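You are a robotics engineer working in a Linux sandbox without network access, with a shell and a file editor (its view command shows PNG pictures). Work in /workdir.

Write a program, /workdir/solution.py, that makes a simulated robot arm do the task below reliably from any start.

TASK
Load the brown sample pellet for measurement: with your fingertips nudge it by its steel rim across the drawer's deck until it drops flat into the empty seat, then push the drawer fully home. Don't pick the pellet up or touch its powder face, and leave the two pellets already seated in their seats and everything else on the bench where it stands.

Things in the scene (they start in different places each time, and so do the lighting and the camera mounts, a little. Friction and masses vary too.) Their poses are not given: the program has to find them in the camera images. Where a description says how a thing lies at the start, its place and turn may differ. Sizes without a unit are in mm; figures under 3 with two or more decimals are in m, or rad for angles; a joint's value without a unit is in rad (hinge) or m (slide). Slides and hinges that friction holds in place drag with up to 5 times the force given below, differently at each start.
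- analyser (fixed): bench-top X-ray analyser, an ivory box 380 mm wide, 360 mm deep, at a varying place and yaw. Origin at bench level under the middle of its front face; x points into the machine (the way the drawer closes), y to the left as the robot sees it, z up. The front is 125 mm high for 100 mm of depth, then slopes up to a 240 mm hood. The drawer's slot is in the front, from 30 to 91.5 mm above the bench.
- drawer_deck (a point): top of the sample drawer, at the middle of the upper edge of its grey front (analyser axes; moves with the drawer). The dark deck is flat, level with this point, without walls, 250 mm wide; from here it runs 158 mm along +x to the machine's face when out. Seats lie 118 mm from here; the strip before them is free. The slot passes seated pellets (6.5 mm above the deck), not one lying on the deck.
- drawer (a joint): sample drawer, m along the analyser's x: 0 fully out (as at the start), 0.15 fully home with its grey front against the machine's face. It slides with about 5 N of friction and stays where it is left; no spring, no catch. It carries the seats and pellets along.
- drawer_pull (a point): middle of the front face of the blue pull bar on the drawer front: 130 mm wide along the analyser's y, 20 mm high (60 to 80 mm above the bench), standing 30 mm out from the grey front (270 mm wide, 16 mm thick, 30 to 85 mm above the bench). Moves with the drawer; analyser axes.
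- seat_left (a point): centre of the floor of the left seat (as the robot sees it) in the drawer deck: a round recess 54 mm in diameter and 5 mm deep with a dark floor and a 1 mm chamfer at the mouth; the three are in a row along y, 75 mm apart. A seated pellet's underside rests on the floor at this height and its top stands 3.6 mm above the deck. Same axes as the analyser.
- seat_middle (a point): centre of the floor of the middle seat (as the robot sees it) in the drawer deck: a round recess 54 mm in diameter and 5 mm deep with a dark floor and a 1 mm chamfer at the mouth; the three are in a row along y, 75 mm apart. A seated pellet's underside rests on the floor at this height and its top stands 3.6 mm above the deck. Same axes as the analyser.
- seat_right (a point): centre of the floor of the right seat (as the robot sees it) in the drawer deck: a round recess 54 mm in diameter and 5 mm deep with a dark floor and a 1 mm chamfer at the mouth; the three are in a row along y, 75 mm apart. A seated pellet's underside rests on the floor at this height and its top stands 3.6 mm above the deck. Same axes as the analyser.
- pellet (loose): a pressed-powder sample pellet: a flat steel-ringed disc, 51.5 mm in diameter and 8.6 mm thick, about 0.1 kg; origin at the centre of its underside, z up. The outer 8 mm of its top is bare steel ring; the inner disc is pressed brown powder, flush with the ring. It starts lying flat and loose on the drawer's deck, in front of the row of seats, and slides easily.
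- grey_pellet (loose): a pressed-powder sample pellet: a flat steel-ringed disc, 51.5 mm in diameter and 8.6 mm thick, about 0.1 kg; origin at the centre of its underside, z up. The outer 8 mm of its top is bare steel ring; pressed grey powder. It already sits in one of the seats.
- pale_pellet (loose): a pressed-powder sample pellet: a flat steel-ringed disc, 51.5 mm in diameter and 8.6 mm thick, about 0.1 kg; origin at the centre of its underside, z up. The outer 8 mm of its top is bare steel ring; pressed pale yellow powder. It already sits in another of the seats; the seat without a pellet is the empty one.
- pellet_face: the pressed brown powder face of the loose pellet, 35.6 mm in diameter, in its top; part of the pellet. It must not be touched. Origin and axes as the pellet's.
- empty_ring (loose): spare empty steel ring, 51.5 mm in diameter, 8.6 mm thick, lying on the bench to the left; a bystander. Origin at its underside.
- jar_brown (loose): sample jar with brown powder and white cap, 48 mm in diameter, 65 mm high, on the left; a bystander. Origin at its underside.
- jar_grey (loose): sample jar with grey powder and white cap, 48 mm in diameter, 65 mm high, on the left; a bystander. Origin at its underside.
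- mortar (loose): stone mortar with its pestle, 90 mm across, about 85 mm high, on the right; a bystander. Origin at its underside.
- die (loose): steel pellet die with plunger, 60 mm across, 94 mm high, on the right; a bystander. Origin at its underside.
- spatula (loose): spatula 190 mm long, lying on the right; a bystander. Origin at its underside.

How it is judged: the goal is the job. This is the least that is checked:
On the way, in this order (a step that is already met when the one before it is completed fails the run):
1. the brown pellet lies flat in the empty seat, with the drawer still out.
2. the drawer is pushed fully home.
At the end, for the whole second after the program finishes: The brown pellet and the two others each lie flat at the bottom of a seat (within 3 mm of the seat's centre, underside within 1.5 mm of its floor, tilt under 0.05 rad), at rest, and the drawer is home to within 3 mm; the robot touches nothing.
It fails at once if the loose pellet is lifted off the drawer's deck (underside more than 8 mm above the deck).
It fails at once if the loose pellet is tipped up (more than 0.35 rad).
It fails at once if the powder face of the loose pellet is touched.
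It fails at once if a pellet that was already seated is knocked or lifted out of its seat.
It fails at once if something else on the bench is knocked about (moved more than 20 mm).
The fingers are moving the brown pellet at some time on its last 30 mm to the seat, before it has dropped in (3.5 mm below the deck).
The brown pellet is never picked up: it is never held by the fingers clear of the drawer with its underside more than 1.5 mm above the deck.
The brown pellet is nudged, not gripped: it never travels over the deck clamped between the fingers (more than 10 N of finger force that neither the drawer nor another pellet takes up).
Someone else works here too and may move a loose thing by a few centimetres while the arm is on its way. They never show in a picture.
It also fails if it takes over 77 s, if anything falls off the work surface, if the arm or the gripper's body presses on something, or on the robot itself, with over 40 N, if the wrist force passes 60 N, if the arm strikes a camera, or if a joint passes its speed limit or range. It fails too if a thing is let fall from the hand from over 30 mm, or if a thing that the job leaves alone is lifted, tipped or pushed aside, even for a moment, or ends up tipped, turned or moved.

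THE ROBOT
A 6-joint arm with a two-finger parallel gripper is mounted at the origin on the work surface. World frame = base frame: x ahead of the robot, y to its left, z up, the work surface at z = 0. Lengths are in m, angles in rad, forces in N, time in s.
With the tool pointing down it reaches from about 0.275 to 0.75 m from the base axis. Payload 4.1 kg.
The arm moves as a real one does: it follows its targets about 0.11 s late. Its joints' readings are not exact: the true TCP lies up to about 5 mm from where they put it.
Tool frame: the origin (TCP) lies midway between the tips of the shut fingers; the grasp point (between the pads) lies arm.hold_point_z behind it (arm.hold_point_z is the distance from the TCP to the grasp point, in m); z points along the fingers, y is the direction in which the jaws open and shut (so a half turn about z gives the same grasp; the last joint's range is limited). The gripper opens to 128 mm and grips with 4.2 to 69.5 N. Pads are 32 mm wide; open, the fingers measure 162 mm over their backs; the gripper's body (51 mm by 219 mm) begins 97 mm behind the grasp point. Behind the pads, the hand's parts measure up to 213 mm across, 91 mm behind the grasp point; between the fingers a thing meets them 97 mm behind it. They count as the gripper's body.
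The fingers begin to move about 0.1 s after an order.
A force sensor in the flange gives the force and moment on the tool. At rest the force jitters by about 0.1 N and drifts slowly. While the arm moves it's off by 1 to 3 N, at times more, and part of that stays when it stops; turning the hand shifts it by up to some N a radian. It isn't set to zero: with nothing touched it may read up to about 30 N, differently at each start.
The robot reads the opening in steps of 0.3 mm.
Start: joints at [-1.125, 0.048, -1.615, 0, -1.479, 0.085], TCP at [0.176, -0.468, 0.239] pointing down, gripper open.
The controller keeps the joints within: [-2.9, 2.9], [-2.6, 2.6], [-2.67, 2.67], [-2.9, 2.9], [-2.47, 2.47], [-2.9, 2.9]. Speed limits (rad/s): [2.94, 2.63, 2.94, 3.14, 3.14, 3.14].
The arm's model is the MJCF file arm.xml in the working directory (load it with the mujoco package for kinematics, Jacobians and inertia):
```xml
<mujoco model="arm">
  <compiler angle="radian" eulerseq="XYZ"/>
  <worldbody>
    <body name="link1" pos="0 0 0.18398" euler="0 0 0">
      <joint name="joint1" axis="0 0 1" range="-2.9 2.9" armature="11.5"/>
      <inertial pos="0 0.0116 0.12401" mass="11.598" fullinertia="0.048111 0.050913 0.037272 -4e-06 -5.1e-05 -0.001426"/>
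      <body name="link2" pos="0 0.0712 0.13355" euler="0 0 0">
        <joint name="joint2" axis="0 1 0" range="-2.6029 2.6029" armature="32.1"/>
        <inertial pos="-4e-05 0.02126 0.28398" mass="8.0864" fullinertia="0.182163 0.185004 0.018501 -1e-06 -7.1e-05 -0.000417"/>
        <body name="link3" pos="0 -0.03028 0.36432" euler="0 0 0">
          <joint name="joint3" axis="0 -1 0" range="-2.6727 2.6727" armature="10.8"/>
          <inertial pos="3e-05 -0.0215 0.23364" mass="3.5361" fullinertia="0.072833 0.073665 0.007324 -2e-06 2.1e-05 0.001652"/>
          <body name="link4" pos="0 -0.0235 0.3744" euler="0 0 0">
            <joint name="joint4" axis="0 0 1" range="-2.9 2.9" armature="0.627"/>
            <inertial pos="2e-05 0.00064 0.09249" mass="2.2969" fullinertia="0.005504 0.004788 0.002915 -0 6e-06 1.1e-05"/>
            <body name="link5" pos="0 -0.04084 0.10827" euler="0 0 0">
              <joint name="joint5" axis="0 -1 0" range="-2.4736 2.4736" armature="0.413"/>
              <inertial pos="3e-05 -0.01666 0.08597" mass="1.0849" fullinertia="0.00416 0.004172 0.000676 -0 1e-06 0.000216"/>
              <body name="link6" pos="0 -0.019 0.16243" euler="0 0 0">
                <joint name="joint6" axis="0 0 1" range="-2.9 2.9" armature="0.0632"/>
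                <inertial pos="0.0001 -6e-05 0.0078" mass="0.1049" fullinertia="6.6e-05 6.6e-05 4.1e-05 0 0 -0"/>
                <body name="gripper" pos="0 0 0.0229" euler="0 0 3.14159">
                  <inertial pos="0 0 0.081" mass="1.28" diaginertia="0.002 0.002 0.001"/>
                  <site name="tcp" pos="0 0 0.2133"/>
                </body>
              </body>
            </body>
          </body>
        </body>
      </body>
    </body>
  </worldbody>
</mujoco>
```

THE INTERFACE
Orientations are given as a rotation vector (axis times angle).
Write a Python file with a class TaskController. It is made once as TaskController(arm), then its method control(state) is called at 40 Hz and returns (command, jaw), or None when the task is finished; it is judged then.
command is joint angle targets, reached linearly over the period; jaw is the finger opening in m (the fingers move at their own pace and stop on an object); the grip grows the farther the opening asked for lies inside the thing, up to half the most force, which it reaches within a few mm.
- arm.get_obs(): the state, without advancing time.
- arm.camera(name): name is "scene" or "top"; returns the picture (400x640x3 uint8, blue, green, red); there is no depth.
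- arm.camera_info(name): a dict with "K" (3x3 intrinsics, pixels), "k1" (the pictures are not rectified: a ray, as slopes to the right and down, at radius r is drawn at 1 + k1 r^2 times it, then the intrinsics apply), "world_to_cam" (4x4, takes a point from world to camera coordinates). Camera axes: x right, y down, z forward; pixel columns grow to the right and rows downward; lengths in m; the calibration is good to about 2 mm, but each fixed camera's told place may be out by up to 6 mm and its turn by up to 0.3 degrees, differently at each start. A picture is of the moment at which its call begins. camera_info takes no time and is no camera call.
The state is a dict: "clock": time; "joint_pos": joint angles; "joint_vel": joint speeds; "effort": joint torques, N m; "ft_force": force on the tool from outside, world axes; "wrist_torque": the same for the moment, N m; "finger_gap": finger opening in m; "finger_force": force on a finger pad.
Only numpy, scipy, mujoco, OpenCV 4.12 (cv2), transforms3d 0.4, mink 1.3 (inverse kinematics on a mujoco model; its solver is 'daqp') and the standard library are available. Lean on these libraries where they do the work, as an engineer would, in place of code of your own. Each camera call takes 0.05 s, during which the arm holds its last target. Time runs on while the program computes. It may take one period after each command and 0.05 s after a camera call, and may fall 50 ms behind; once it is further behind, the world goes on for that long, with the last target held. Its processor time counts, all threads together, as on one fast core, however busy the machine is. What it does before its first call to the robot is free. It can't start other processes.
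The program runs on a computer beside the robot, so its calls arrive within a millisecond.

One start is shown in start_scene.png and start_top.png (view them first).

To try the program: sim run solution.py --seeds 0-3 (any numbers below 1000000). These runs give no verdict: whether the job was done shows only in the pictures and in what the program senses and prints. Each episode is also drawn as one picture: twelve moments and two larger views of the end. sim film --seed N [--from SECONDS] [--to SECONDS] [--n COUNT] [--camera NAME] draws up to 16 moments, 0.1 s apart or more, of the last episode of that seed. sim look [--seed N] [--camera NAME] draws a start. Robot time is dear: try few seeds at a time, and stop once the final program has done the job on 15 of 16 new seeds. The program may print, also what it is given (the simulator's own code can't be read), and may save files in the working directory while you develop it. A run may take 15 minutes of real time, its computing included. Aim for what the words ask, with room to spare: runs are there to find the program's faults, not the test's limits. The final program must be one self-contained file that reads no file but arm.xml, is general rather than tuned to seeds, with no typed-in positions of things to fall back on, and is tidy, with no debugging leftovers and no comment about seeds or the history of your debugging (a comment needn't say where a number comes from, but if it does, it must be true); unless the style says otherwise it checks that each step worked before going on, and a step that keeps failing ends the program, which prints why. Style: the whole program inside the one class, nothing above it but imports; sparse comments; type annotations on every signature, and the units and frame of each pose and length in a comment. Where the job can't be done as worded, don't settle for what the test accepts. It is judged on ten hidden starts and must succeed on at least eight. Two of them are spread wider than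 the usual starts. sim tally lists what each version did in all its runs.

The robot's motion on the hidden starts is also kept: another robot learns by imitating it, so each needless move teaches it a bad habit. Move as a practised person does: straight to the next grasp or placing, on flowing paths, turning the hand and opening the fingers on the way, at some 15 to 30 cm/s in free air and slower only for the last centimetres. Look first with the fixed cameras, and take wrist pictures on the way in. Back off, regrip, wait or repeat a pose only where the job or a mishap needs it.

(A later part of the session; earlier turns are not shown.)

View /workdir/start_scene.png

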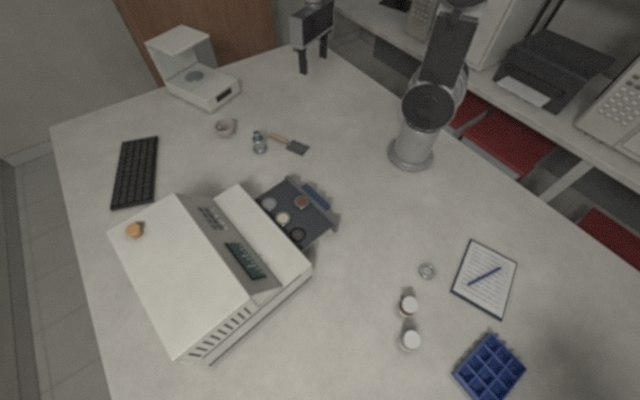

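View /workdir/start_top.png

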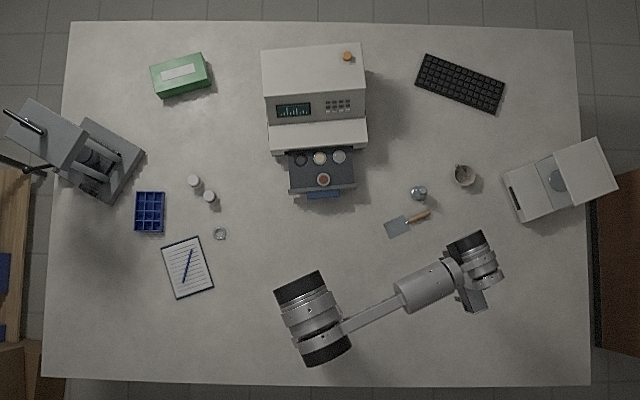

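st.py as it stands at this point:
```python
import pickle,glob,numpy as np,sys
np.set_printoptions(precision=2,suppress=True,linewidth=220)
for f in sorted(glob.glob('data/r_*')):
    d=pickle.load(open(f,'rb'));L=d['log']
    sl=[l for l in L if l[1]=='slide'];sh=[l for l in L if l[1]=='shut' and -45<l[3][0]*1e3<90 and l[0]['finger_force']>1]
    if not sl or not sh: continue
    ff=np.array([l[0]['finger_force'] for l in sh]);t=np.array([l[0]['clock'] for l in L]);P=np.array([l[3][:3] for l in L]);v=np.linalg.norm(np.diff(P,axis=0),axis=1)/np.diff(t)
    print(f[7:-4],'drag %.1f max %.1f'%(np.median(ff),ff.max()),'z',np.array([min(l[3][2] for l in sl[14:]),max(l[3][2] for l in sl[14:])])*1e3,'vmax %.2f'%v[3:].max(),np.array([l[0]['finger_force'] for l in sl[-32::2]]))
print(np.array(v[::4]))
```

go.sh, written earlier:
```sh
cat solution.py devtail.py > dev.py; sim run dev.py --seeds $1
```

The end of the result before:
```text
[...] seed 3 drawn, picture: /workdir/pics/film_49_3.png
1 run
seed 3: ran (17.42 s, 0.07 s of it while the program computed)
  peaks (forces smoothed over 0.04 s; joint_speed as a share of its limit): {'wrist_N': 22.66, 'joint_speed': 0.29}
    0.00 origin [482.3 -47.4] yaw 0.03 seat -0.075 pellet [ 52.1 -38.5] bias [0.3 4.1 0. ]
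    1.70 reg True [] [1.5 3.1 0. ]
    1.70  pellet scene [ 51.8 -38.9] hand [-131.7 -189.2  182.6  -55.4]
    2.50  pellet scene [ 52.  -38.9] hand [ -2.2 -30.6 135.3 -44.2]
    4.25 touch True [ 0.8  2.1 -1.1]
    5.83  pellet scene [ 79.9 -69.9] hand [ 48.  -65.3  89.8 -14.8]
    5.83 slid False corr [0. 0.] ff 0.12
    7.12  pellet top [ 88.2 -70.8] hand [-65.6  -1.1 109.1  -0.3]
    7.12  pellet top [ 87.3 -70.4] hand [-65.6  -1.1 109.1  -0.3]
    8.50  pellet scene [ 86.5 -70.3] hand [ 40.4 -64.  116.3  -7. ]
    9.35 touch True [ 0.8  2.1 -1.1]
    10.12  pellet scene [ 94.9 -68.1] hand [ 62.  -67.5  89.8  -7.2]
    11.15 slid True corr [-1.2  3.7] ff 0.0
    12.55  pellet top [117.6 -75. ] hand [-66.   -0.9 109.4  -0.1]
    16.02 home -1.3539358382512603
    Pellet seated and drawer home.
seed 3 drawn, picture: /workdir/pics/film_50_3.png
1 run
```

```bash
cd /workdir; sed -n 128,440p solution.py
```

```text
        else:
            return False
        return (yield from self.touch_down())

    def plan_approach(self) -> None:
        """Plans the way to a hover behind the pellet (the last knot but one) and on down."""
        self.route = self.plan_route()
        self.heading = self.landing_heading()
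        hover = self.behind(self.pellet, self.heading, self.NEST + self.STANDOFF, self.HOVER_Z)
        way = hover - self.to_drawer(self.target)
        length = np.linalg.norm(way[:3])
        if self.path is None:
            cruise = way * self.CRUISE / length
            span = max(length / self.CRUISE - 0.85, 0.1)
            brake = hover - cruise * 0.5 + [0, 0, 0.012, 0]
            knots = [(0.7, brake - cruise * span, cruise), (span, brake, cruise)]
            duration = 1.0
        else:
            knots = []
            speed = np.linalg.norm(self.path(self.time, 1)[:3])
            duration = max(length / (0.14 + 0.17 * speed), abs(way[3]) / 0.9, 0.5)
        z, sink = (self.PUSH_Z, 0.0) if self.deck_felt else (self.DECK_Z + 0.007, self.TOUCH)
        knots.append((duration, hover, [0, 0, -0.05, 0]))
        knots.append((0.55 if sink else 0.8, np.r_[hover[:2], z, hover[3]], [0, 0, -sink, 0]))
        self.plan(knots)

    def touch_down(self) -> Generator:
        """Finds the deck's height by touch, as the joint readings are too coarse for the rim."""
        felt = yield from self.follow(stop=self.touching)
        if self.deck_felt:
            return not felt
        if not felt:
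            lowest = self.to_drawer(self.target) - [0, 0, 0.013, 0]
            self.plan([(0.013 / self.TOUCH, lowest, [0, 0, -self.TOUCH, 0])])
            felt = yield from self.follow(stop=self.touching)
        self.halt()
        error = self.DECK_Z - self.target[2]
        if not felt or abs(error) > 0.007:
            return False
        self.bias += np.r_[self.sight, 1.0] * error
        self.deck_felt = True
        self.plan([(0.2, self.to_drawer(self.target) + [0, 0, 0.003, 0], [0, 0, 0.012, 0])])
        yield from self.follow()
        return True

    def slide_pellet(self) -> Generator:
        """Pushes the pellet along its route; returns whether it fell away from the pads at the seat."""
        points, headings = self.route
        self.plan_slide()
        long_route = len(points) > 1
        if (yield from self.follow(stop=self.jammed, then_look=long_route)):
            self.halt()
            return False
        if long_route and not self.register_pellet(*self.look("scene")):
            return False

        length = np.linalg.norm(self.seat - points[-1])
        way = (self.seat - points[-1]) / length
        stages = [(-0.011, 0.02)] if length > 0.016 else []  # the pellet starts to tip about here
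        stages.append((0.004, 0.012))
        knots, start = [], -length
        for offset, speed in stages:
            pose = self.behind(self.seat + way * offset, headings[-1], self.NEST, self.PUSH_Z)
            knots.append(((offset - start) / (speed + 0.004), pose, np.r_[way * speed, 0, 0]))
            start = offset
        self.plan(knots)
        free = 0
        for _ in self.follow():
            yield
            if self.jammed():
                self.halt()
                break
            free = free + 1 if self.state["finger_force"] < 0.01 else 0
            if free >= 4 and (self.nest(self.state) - self.seat) @ way > -0.0005:
                return True
        return False

    def plan_slide(self) -> None:
        """Plans closing in on the pellet and pushing it along the route, slowly at both ends."""
        points, headings = self.route
        turn = np.linspace(self.heading, headings[0], 2 + int(abs(self.heading - headings[0]) / 0.15))
        reach = np.linspace(self.NEST + self.STANDOFF, self.NEST, len(turn))
        lead_in = [self.behind(points[0], h, r, self.PUSH_Z) for h, r in zip(turn[1:-1], reach[1:-1])]
        pushing = [self.behind(p, h, self.NEST, self.PUSH_Z) for p, h in zip(points, headings)]
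        poses = np.array([self.target] + [self.to_arm(pose) for pose in lead_in + pushing])
        steps = np.linalg.norm(np.diff(poses, axis=0) * [1, 1, 1, 0.05], axis=1)
        along = np.cumsum(steps) - steps / 2
        margin = np.minimum(along - steps[: len(lead_in) + 1].sum(), steps.sum() - along).clip(0)
        speeds = np.minimum(np.sqrt(self.CREEP**2 + 0.25 * margin), self.SLIDE)
        times = self.time + np.r_[0, np.cumsum(steps / speeds)]
        way = self.axes @ (self.seat - points[-1])
        last = np.r_[way * self.CREEP / np.linalg.norm(way), 0, 0]
        self.path = CubicSpline(times, poses, bc_type=((1, self.path(self.time, 1)), (1, last)))

    def withdraw_and_check(self, dropped: bool) -> Generator:
        """Swings back towards the pull bar; returns whether the pellet then shows in its seat."""
        here = self.to_drawer(self.target)
        back = np.r_[self.rotation(here[3]) @ [-1, 0], 0, 0]
        clear = here + back * 0.012
        clear[2] = max(here[2], self.DECK_Z + 0.018)
        front = np.array([self.PULL_X - self.PAD_HALF - 0.016, 0, self.DECK_Z + 0.014, 0])
        duration = max(0.35 + np.linalg.norm(front[:2] - clear[:2]) / 0.26, abs(here[3]))
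        self.plan([(0.45, clear, back * 0.07 + [0, 0, 0.05, 0]), (duration, front, [-0.03, 0, -0.07, 0])])
        yield from self.follow(then_look=True)
        for name in ("top", "scene"):
            picture = self.look(name)[1]
            pellet = self.find_pellet(picture, name, self.SEATED_Z)
            if pellet is not None:
                break
        else:
            raise RuntimeError("the brown pellet is no longer to be seen on the deck")
        miss = np.linalg.norm(pellet - self.seat)
        if miss < (0.003 if dropped else 0.0012):
            return True
        loose = self.find_pellet(picture, name) if miss > 0.011 else None
        self.pellet = pellet if loose is None else loose
        self.plan([(0.5, np.r_[front[:2], self.HOVER_Z, 0], [0.03, 0, 0.03, 0])])
        yield from self.follow()
        return False

    def shut_drawer(self) -> Generator:
        """Pushes the bar until the stop is felt a full travel from first contact (drawer frame)."""
        ahead = np.array([1.0, 0, 0, 0])
        bar = np.array([self.PULL_X - self.PAD_HALF, 0, self.PULL_Z, 0])
        self.plan([(0.65, bar - ahead * 0.002, ahead * 0.04), (0.5, bar + ahead * 0.018, ahead * 0.04)])
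        forces = []  # along the drawer, N
        for _ in self.follow():
            yield
            if self.touching():
                break
            forces.append(self.push_force())
        else:
            raise RuntimeError("the pull bar was not felt where it was seen")
        idle = np.median(forces[-10:])
        home = np.r_[self.to_drawer(self.measured_pose())[0] + self.TRAVEL, bar[1:]]

        def left() -> float:
            return home[0] - self.to_drawer(self.measured_pose())[0]

        self.plan([(0.35, self.to_drawer(self.target) + ahead * 0.032, ahead * 0.14),
                   (0.5, home - ahead * 0.042, ahead * 0.14),
                   (0.55, home - ahead * 0.001, ahead * 0.012),
                   (1.5, home + ahead * 0.017, ahead * 0.012)])
        forces, shut = [], False
        for _ in self.follow():
            yield
            force = self.push_force() - idle
            if left() > 0.004:
                forces.append(force)
            else:
                shut = force > np.median(forces) + 6
            if shut or force > 42:
                break
        short = left()  # m
        self.halt()
        away = self.to_drawer(self.target) - ahead * 0.03
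        self.plan([(0.6, away, np.zeros(4)), (0.15, away, np.zeros(4))])
        yield from self.follow()
        if not shut:
            raise RuntimeError(f"the drawer did not reach its stop ({short * 1000:.0f} mm left)")

    def touching(self) -> bool:
        return self.state["finger_force"] > 0.5

    def jammed(self) -> bool:
        return self.state["finger_force"] > 2.0

    def push_force(self) -> float:
        return -self.state["ft_force"][:2] @ self.axes[:, 0]

    # ---- Push geometry, all in the drawer frame ----

    def plan_route(self) -> tuple[np.ndarray, np.ndarray]:
        """The pellet's points up to the straight run into the seat, and the hand's headings."""
        way = self.seat - self.pellet
        if np.linalg.norm(way) < 0.005:
            way[0] = max(way[0], 0.002)
        length = np.linalg.norm(way)
        if length < 0.02 or (way[0] < self.RUN_IN + 0.016 and abs(way[1]) < 0.7 * way[0]):
            direction = np.arctan2(way[1], way[0])
            if abs(direction) > 2.0:
                raise RuntimeError("the pellet lies beyond its seat, with no room to get behind it")
            to_go = np.linspace(length, 0.018, 5) if length > 0.028 else np.array([length])
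            heading = np.clip(0.85 * direction, -1.3, 1.3)
            return self.seat - np.outer(to_go, way / length), np.full(len(to_go), heading)
        gate = self.seat - [self.RUN_IN, 0]
        room = min(2 * self.RIM + 0.006, np.linalg.norm(self.seated - self.pellet, axis=1).min() - 0.0005)
        u = np.linspace(0, 1, 24)
        for x in np.arange(min((self.pellet[0] + gate[0]) / 2, gate[0] - 0.015), 0.0, -0.003):
            controls = np.array([self.pellet, [x, gate[1]], [(x + gate[0]) / 2, gate[1]], gate])
            curve = BPoly(controls[:, None], [0, 1])
            if np.linalg.norm(curve(u)[:, None] - self.seated, axis=2).min() > room:
                break
        tangent = curve(u, 1)
        direction = np.arctan2(tangent[:, 1], tangent[:, 0])
        # End turned just enough for the scene camera to see past the gripper's body.
        turns = np.arange(0, 0.36, 0.05)
        poses = [self.to_arm(self.behind(gate, h, self.NEST - 0.002, self.PUSH_Z)) for h in turns]
        end = next((h for h, pose in zip(turns, poses) if self.in_view(gate, pose)), turns[-1])
        return curve(u), 0.7 * direction + end * np.cos(direction).clip(0)

    def landing_heading(self) -> float:
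        """The heading nearest the route's first that sets a fingertip well onto bare deck."""
        wanted = self.route[1][0]
        if self.deck_felt:
            return wanted
        sides = np.outer([-1, 1], [self.GAP / 2, self.GAP / 2 + self.FINGER]).ravel()
        tips = self.grid(np.linspace(-1, 1, 5) * self.PAD_HALF - self.NEST - self.STANDOFF, sides).reshape(-1, 2)
        for heading in sorted(np.r_[wanted, np.arange(-1.4, 1.41, 0.1)], key=lambda h: abs(h - wanted)):
            points = self.pellet + tips @ self.rotation(heading).T
            supported = np.any((points[:, 0] > -0.002) & (abs(points[:, 1]) < 0.119))
            if supported and np.linalg.norm(points[:, None] - self.seated, axis=2).min() > self.RIM + 0.006:
                return heading
        raise RuntimeError("there is no room on the deck behind the pellet")

    def nest(self, state: dict) -> np.ndarray:
        """Where a pellet touching both pads has its centre."""
        hand = self.to_drawer(self.measured_pose(state))
        return hand[:2] + self.rotation(hand[3]) @ [self.NEST, 0]

    def behind(self, point: np.ndarray, heading: float, distance: float, z: float) -> np.ndarray:
        return np.r_[point - self.rotation(heading) @ [distance, 0], z, heading]

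    # ---- Motion ----

    def plan(self, knots: list[tuple]) -> None:
        """Continues the path smoothly through (duration, pose, velocity) knots, drawer frame."""
        rest = np.zeros(4)
        rates = [self.path(self.time, n) if self.path else rest for n in (1, 2)]
        values = [[self.target, *rates]]
        values += [[self.to_arm(pose), np.r_[self.axes @ v[:2], v[2:]], rest] for _, pose, v in knots]
        self.path = BPoly.from_derivatives(self.time + np.cumsum([0] + [k[0] for k in knots]), values)

    def follow(self, until: float = np.inf, stop: Callable | None = None, then_look: bool = False) -> Generator:
        """Runs along the path; returns True if stop() cut that short."""
        until = min(until, self.path.x[-1])
        while self.time < until - 1e-6:
            if stop and stop():
                return True
            # A picture holds the target for two periods: gain one before it and one after.
            step = self.PERIOD + self.lead
            self.lead = 0.0
            if then_look and self.time + step + self.PERIOD >= until:
                step += self.PERIOD
                self.lead = self.PERIOD
            self.time += step
            end = min(self.time, self.path.x[-1])
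            self.target = self.path(end) + self.path(end, 1) * (self.time - end)
            yield
        return False

    def halt(self) -> None:
        self.target, self.path, self.lead = self.measured_pose(), None, 0.0

    def solve_ik(self, pose: np.ndarray) -> np.ndarray:
        """Joint angles for a pose in the arm frame."""
        down = mink.SO3.from_z_radians(pose[3]) @ mink.SO3.from_x_radians(np.pi)
        self.task.set_target(mink.SE3.from_rotation_and_translation(down, pose[:3]))
        for _ in range(2):
            velocity = mink.solve_ik(self.config, [self.task], 1.0, "daqp", damping=1e-8, limits=self.limits)
            self.config.integrate_inplace(velocity, 1.0)
        return self.config.q

    def measured_pose(self, state: dict | None = None) -> np.ndarray:
        """The pose the joints report, arm frame."""
        self.data.qpos[:] = (state or self.state)["joint_pos"]
        mujoco.mj_kinematics(self.model, self.data)
        site = self.data.site("tcp")
        return np.r_[site.xpos, np.arctan2(site.xmat[3], site.xmat[0])]

    def to_arm(self, pose: np.ndarray) -> np.ndarray:
        world = np.r_[self.origins["scene"] + self.axes @ pose[:2], pose[2]]
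        return np.r_[world - self.bias, pose[3] + self.yaw]

    def to_drawer(self, pose: np.ndarray) -> np.ndarray:
        world = pose[:3] + self.bias
        return np.r_[(world[:2] - self.origins["scene"]) @ self.axes, world[2], pose[3] - self.yaw]

    # ---- Vision ----

    def look(self, name: str) -> tuple[dict, np.ndarray]:
        state = self.arm.get_obs()
        return state, self.arm.camera(name).astype(np.float32)

    def survey(self) -> None:
        """Places the drawer in both cameras, and finds the empty seat and the pellet."""
        for _ in range(2):
            top, self.backdrop = self.look("top")[1], self.look("scene")[1]
            for origin, yaw in self.drawer_guesses(top):
                if self.locate_seats(top, origin, yaw) and self.link_cameras(top, self.backdrop):
                    return
        raise RuntimeError("the drawer with its three pellets was not found in the pictures")

    def drawer_guesses(self, top: np.ndarray) -> Generator:
        """Yields (origin as world xy, yaw) of the best matches to a dark deck with a blue bar."""
        bench = self.grid(np.arange(0.15, 1.0, 0.005), np.arange(-0.6, 0.6, 0.005))
        view = self.sample(top, "top", bench, self.DECK_Z)
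        features = np.dstack([view.mean(2), 5 * (view[..., 0] - view[..., 2])])
        patch = self.grid(*[np.arange(-30, 31) * 0.005] * 2)
        middle = np.array([0.06, 0])  # of the template, drawer frame
        yaws, scores = np.arange(-0.75, 0.76, 0.05), []
        for yaw in yaws:
            x, y = np.moveaxis(patch @ self.rotation(yaw) + middle, -1, 0)
            deck = (x > -0.008) & (x < self.FACE_X) & (abs(y) < 0.125)
            pull = (x > self.PULL_X) & (x <= -0.008) & (abs(y) < 0.065)
            template = np.dstack([~(deck | pull), 2 * pull]).astype(np.float32)
            scores.append(cv2.matchTemplate(features, template, cv2.TM_CCOEFF_NORMED))
        scores = np.array(scores)
        for _ in range(5):
            k, i, j = np.unravel_index(scores.argmax(), scores.shape)
            yield bench[i + 30, j + 30] - self.rotation(yaws[k]) @ middle, yaws[k]
            scores[:, max(i - 4, 0): i + 5, max(j - 4, 0): j + 5] = -1
```

```bash
cd /workdir; mv data/r_* old; sh go.sh 100-107 | grep -v -e drawn -e printed -e 'touch True'; python st.py | head -8; sim run solution.py --seeds 108-115 | grep -v printed
```

```text
seed 100: ran (14.02 s, 0.1 s of it while the program computed)
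  peaks (forces smoothed over 0.04 s; joint_speed as a share of its limit): {'wrist_N': 19.13, 'joint_speed': 0.31}
    0.00 origin [555.5  60.4] yaw -0.18 seat 0.075 pellet [43.2 45.4] bias [1.5 4.2 0. ]
    2.23 reg True [] [-7.  -2.8  0. ]
    2.23  pellet scene [43.1 46. ] hand [-105.2 -206.4  170.9    1.7]
    3.40  pellet scene [43.6 46.8] hand [  4.7  19.1 120.   34.7]
    6.55  pellet scene [90.6 82.2] hand [54.  75.  89.7  1.4]
    7.90 slid True corr [2.2 6.4] ff 0.0
    9.30  pellet top [117.9  74.9] hand [-66.3   1.4 110.6   0. ]
    12.62 home -2.6424647313142486
    Pellet seated and drawer home.
seed 101: ran (12.92 s, 0.1 s of it while the program computed)
  peaks (forces smoothed over 0.04 s; joint_speed as a share of its limit): {'wrist_N': 22.71, 'joint_speed': 0.26}
    0.00 origin [558.6 -16.7] yaw 0.04 seat 0.075 pellet [75.8 75.5] bias [0.4 2.3 0. ]
    2.25 reg True [] [2.2 5.3 0. ]
    2.25  pellet scene [76.7 75.4] hand [-119.7  -93.7  170.4  -35.3]
    3.30  pellet scene [76.8 75.2] hand [ 29.7  76.3 119.8  -0.9]
    5.65  pellet scene [96.2 78.4] hand [62.5 75.5 89.8 -0.5]
    6.67 slid True corr [-0.7  3.2] ff 0.0
    8.07  pellet top [118.7  74.4] hand [-65.9   1.5 110.2  -0.1]
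    11.53 home -1.723328202674594
    Pellet seated and drawer home.
seed 102: ran (14.07 s, 0.09 s of it while the program computed)
  peaks (forces smoothed over 0.04 s; joint_speed as a share of its limit): {'wrist_N': 23.56, 'joint_speed': 0.35}
    0.00 origin [547.4 -27.4] yaw -0.08 seat 0.0 pellet [48.6 48.1] bias [-4.9 -3.2  0. ]
    2.14 reg True [] [-1.6  2.8  0. ]
    2.14  pellet scene [48.1 47.9] hand [-107.6 -109.5  171.5  -52.7]
    2.79  pellet scene [48.3 47.7] hand [-13.5  37.9 138.9 -47.3]
    6.57  pellet scene [85.9  2.1] hand [54.8  0.2 90.  -1.7]
    7.92 slid True corr [-3.3  2.9] ff 0.0
    9.24  pellet top [118.8   0.1] hand [-65.3  -0.2 110.6   0. ]
    12.67 home -2.6625558685402524
    Pellet seated and drawer home.
seed 103: ran (14.62 s, 0.09 s of it while the program computed)
  peaks (forces smoothed over 0.04 s; joint_speed as a share of its limit): {'wrist_N': 20.92, 'joint_speed': 0.47}
    0.00 origin [ 434.1 -189.4] yaw 0.14 seat 0.075 pellet [ 42.8 -46.8] bias [-2.  -9.3  0. ]
    1.07 reg True [] [ 1.  -0.4  0. ]
    1.07  pellet scene [ 44.3 -47.1] hand [-186.6 -173.9  210.9  -34.3]
    2.54  pellet scene [ 44.7 -47.4] hand [ 18.6 -84.8 120.5  55.1]
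    7.04  pellet scene [85.6 76.6] hand [54.5 73.9 89.9  2.7]
    8.39 slid True corr [-3.3  1.2] ff 0.0
    9.79  pellet top [118.  75.] hand [-65.4   0.6 108.8  -0.3]
    13.22 home -1.512200322306299
    Pellet seated and drawer home.
seed 104: ran (13.21 s, 0.08 s of it while the program computed)
  peaks (forces smoothed over 0.04 s; joint_speed as a share of its limit): {'wrist_N': 23.1, 'joint_speed': 0.24}
    0.00 origin [504.4  22.4] yaw -0.15 seat -0.075 pellet [ 40.  -61.8] bias [ 4.5 -0.9  0. ]
    1.78 reg True [] [-0.7  2.6  0. ]
    1.78  pellet scene [ 39.7 -62.4] hand [-118.2 -250.9  180.2  -36.8]
    2.88  pellet scene [ 39.9 -62. ] hand [ -4.5 -49.4 119.4 -18.1]
    5.71  pellet scene [ 87.7 -71.5] hand [ 53.8 -75.1  89.6  -0.6]
    7.06 slid True corr [-0.6  4. ] ff 0.0
    8.46  pellet top [117.5 -74.8] hand [-65.6  -0.8 109.8   0.2]
    11.81 home -0.900846591664191
    Pellet seated and drawer home.
seed 105: ran (14.45 s, 0.07 s of it while the program computed)
  peaks (forces smoothed over 0.04 s; joint_speed as a share of its limit): {'wrist_N': 23.33, 'joint_speed': 0.33}
    0.00 origin [534.8 111.4] yaw -0.00 seat 0.0 pellet [37.3 53. ] bias [-7.3 -7.6  0. ]
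    2.48 reg True [] [-9.4 -2.6  0. ]
    2.48  pellet scene [36.6 53. ] hand [-111.1 -117.3  165.6  -51.7]
    3.55  pellet scene [36.6 53.2] hand [  2.3  83.7 119.6 -43.7]
    6.95  pellet scene [90.3  2.4] hand [53.8  0.2 89.9 -1.7]
    8.30 slid True corr [2.  3.2] ff 0.0
    9.62  pellet top [118.1  -0.5] hand [-65.2  -0.1 110.5   0.1]
    13.05 home -1.7212582027647585
    Pellet seated and drawer home.
seed 106: ran (13.47 s, 0.07 s of it while the program computed)
  peaks (forces smoothed over 0.04 s; joint_speed as a share of its limit): {'wrist_N': 23.59, 'joint_speed': 0.3}
    0.00 origin [547.4 -84.2] yaw -0.02 seat 0.0 pellet [ 36.5 -37. ] bias [-0.7  0.8  0. ]
    1.57 reg True [] [-1.6 -1.7  0. ]
    1.57  pellet scene [ 37.  -38.3] hand [-172.4 -220.6  185.8  -12.5]
    2.67  pellet scene [ 37.1 -38.3] hand [  0.  -66.2 119.8  37.7]
    5.97  pellet scene [87.5  5.4] hand [54.3  0.1 89.9  1.1]
    7.33 slid True corr [-1.3  4.7] ff 0.0
    8.65  pellet top [117.5   0.1] hand [-65.3   0.4 110.7   0. ]
    12.07 home -2.041454368486157
    Pellet seated and drawer home.
seed 107: ran (14.06 s, 0.08 s of it while the program computed)
  peaks (forces smoothed over 0.04 s; joint_speed as a share of its limit): {'wrist_N': 26.06, 'joint_speed': 0.33}
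    0.00 origin [469.4 -37.2] yaw 0.09 seat -0.075 pellet [ 35.4 -12.2] bias [1.3 5.7 0. ]
    1.76 reg True [] [7.  3.4 0. ]
    1.76  pellet scene [ 36.3 -12.4] hand [-138.3 -168.2  181.   -58.4]
    2.58  pellet scene [ 36.1 -11.6] hand [-12.4  -0.6 134.2 -47.4]
    6.43  pellet scene [ 85.9 -73.2] hand [ 54.1 -74.8  89.5  -1.6]
    7.78 slid True corr [-2.6  2.6] ff 0.0
    9.18  pellet top [118.2 -74.5] hand [-65.5  -1.3 109.9   0.1]
    12.66 home -0.3760983844934316
    Pellet seated and drawer home.
8 run
434_-189 drag 5.6 max 5.8 z [89.58 90.19] vmax 0.62 [0.12 0.12 0.12 0.12 0.12 0.12 0.12 0.13 0.06 0.   0.   0.   0.   0.   0.   0.  ]
469_-37 drag 6.4 max 6.6 z [89.17 90.64] vmax 0.40 [0.1  0.13 0.15 0.16 0.16 0.16 0.16 0.15 0.13 0.01 0.   0.   0.   0.   0.   0.  ]
504_22 drag 4.2 max 4.3 z [89.13 90.74] vmax 0.37 [0.15 0.16 0.18 0.18 0.2  0.2  0.2  0.22 0.12 0.02 0.   0.   0.   0.   0.   0.  ]
534_111 drag 6.4 max 6.6 z [89.17 90.72] vmax 0.44 [0.14 0.14 0.15 0.16 0.17 0.18 0.19 0.18 0.03 0.   0.   0.   0.   0.   0.   0.  ]
547_-27 drag 6.4 max 6.6 z [89.03 90.78] vmax 0.55 [0.09 0.1  0.12 0.12 0.13 0.13 0.14 0.06 0.01 0.   0.   0.   0.   0.   0.   0.  ]
547_-84 drag 6.4 max 6.6 z [89.25 90.76] vmax 0.30 [0.11 0.12 0.13 0.16 0.18 0.18 0.17 0.15 0.15 0.04 0.01 0.01 0.   0.   0.03 0.  ]
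555_60 drag 4.1 max 4.3 z [89.12 90.93] vmax 0.30 [0.1  0.11 0.12 0.13 0.18 0.18 0.19 0.2  0.13 0.03 0.01 0.   0.   0.   0.02 0.01]
558_-16 drag 5.9 max 6.1 z [88.96 90.95] vmax 0.42 [0.1  0.08 0.08 0.05 0.05 0.06 0.05 0.02 0.   0.   0.   0.   0.   0.   0.   0.  ]
seed 108: ran (13.67 s, 0.09 s of it while the program computed)
  peaks (forces smoothed over 0.04 s; joint_speed as a share of its limit): {'wrist_N': 19.5, 'joint_speed': 0.3}
    Pellet seated and drawer home.
seed 109: ran (13.58 s, 0.08 s of it while the program computed)
  peaks (forces smoothed over 0.04 s; joint_speed as a share of its limit): {'wrist_N': 18.66, 'joint_speed': 0.27}
    Pellet seated and drawer home.
seed 110: ran (14.83 s, 0.08 s of it while the program computed)
  peaks (forces smoothed over 0.04 s; joint_speed as a share of its limit): {'wrist_N': 24.69, 'joint_speed': 0.35}
    Pellet seated and drawer home.
seed 111: ran (13.08 s, 0.08 s of it while the program computed)
  peaks (forces smoothed over 0.04 s; joint_speed as a share of its limit): {'wrist_N': 22.51, 'joint_speed': 0.3}
    Pellet seated and drawer home.
seed 112: ran (15.64 s, 0.09 s of it while the program computed)
  peaks (forces smoothed over 0.04 s; joint_speed as a share of its limit): {'wrist_N': 22.57, 'joint_speed': 0.37}
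    Pellet seated and drawer home.
seed 113: ran (13.51 s, 0.08 s of it while the program computed)
  peaks (forces smoothed over 0.04 s; joint_speed as a share of its limit): {'wrist_N': 22.22, 'joint_speed': 0.29}
    Pellet seated and drawer home.
seed 114: ran (14.16 s, 0.08 s of it while the program computed)
  peaks (forces smoothed over 0.04 s; joint_speed as a share of its limit): {'wrist_N': 23.59, 'joint_speed': 0.32}
    Pellet seated and drawer home.
seed 115: ran (15.07 s, 0.09 s of it while the program computed)
  peaks (forces smoothed over 0.04 s; joint_speed as a share of its limit): {'wrist_N': 22.77, 'joint_speed': 0.37}
    Pellet seated and drawer home.
seed 108 drawn, picture: /workdir/pics/film_66_108.png
seed 109 drawn, picture: /workdir/pics/film_66_109.png
seed 110 drawn, picture: /workdir/pics/film_66_110.png
seed 111 drawn, picture: /workdir/pics/film_66_111.png
seed 112 drawn, picture: /workdir/pics/film_66_112.png
seed 113 drawn, picture: /workdir/pics/film_66_113.png
seed 114 drawn, picture: /workdir/pics/film_66_114.png
seed 115 drawn, picture: /workdir/pics/film_66_115.png
8 run
```

```bash
cd /workdir; python - <<'E'
import pickle,glob,cv2,numpy as np
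o=[]
for f in sorted(glob.glob('data/r_*')):
    d=pickle.load(open(f,'rb'));T=[p[2] for p in d['pics'] if p[0]=='top'];a,b=[cv2.cvtColor(x,cv2.COLOR_BGR2GRAY) for x in (T[0],T[-1])]
    o.append(np.dstack([a,a,b])[40:330,100:560])
cv2.imwrite('z.png',np.vstack([np.hstack(o[:4]),np.hstack(o[4:])]))
E
sim film --seed 112 --from 3.5 --to 14.5 --n 12 --camera scene; sim tally | tail -5
```

View /workdir/z.png

View /workdir/pics/film_66_112.png

```text
picture: /workdir/pics/part_0_112.png
version 10, dev.py: 8 runs, on seeds 20-27; peak wrist force 26 N, highest fall 0 mm, largest shift of a thing to be left alone 0 mm
version 11, f_moved.py: 1 runs, on seeds 3; peak wrist force 23 N, highest fall 0 mm, largest shift of a thing to be left alone 0 mm
version 12, f_short.py: 1 runs, on seeds 3; peak wrist force 23 N, highest fall 0 mm, largest shift of a thing to be left alone 0 mm
version 13, dev.py: 8 runs, on seeds 100-107; peak wrist force 26 N, highest fall 0 mm, largest shift of a thing to be left alone 0 mm
version 14, solution.py as it stands: 8 runs, on seeds 108-115; peak wrist force 25 N, highest fall 0 mm, largest shift of a thing to be left alone 0 mm
```

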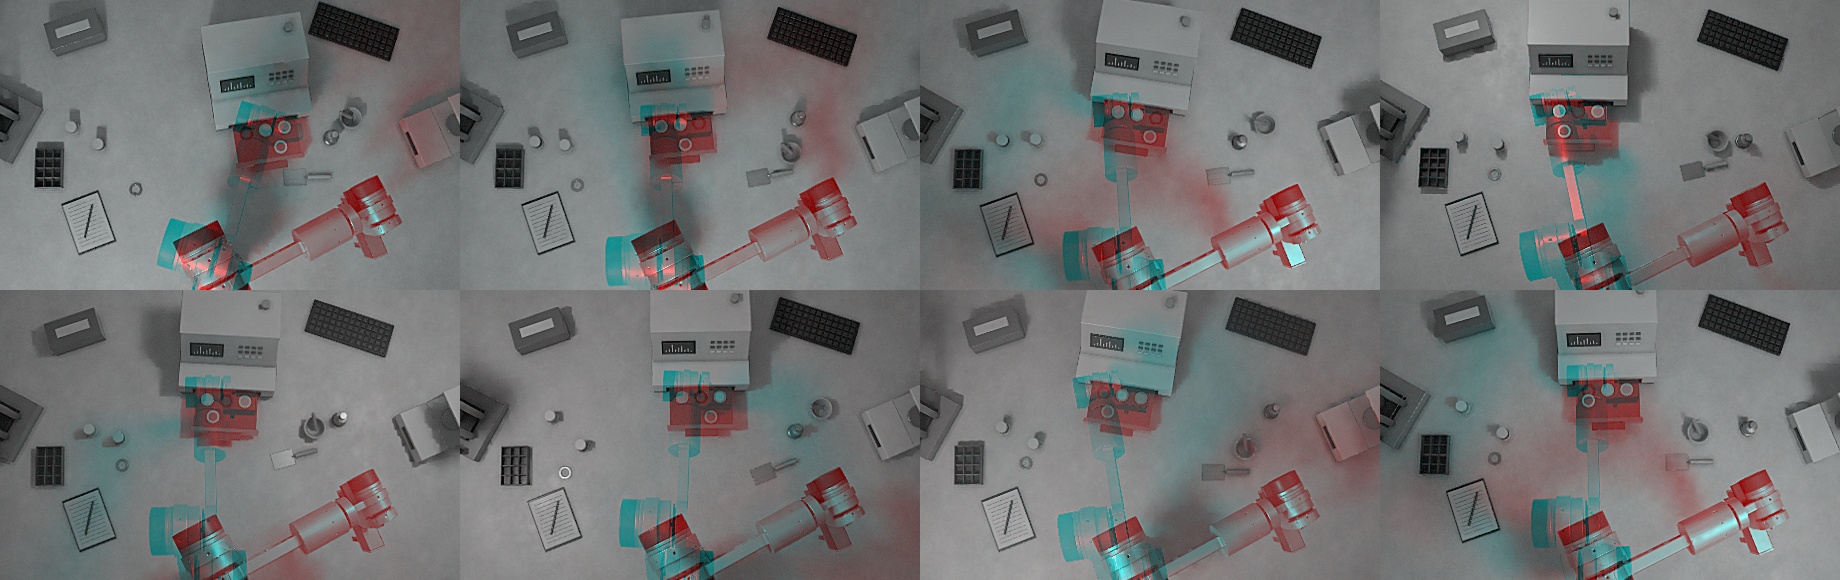

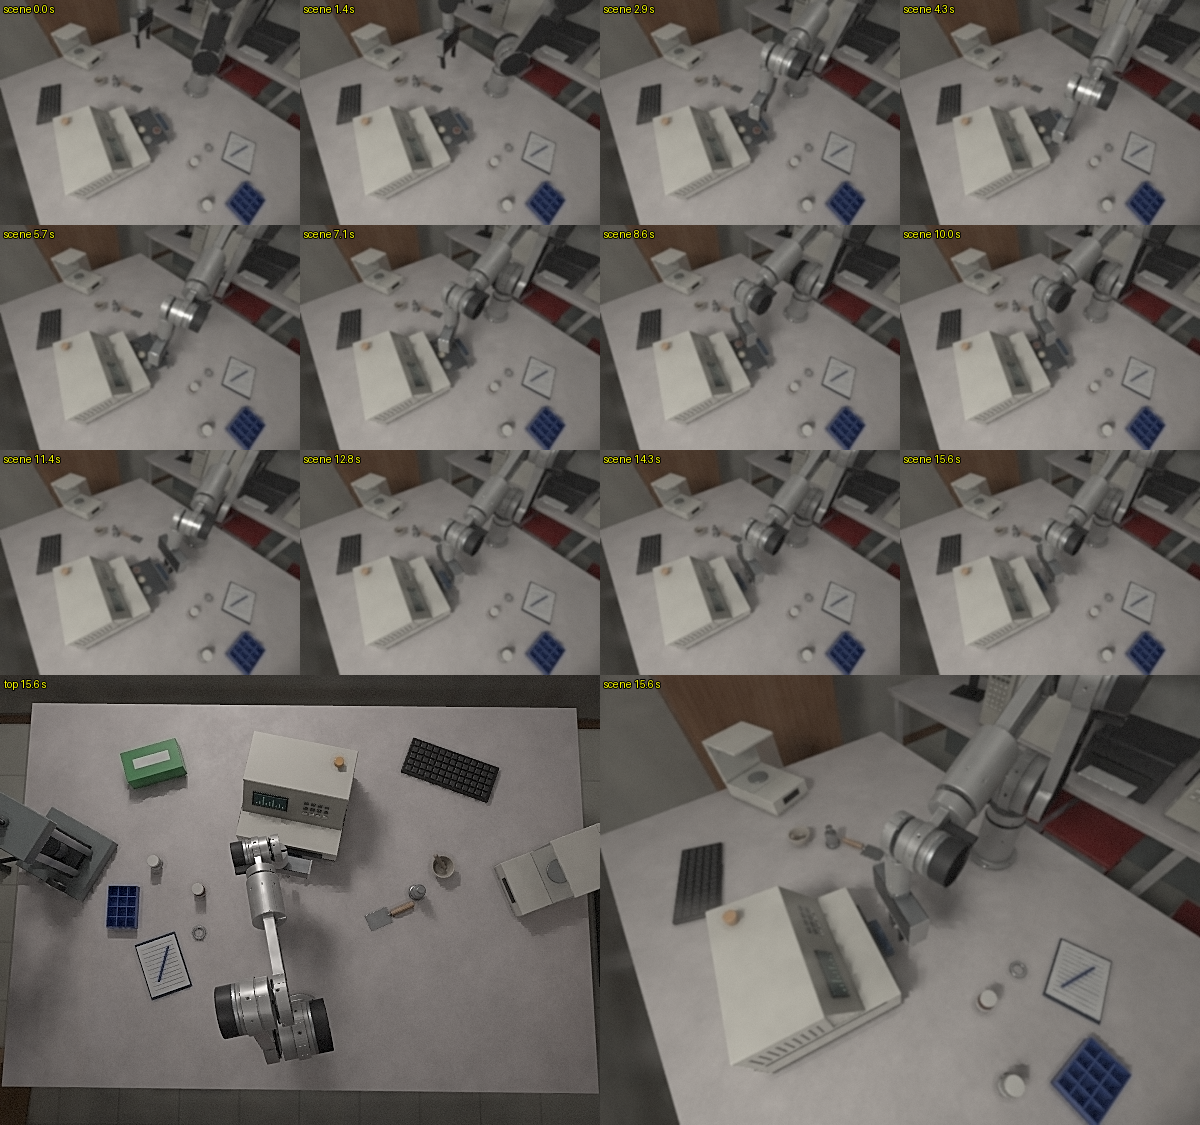

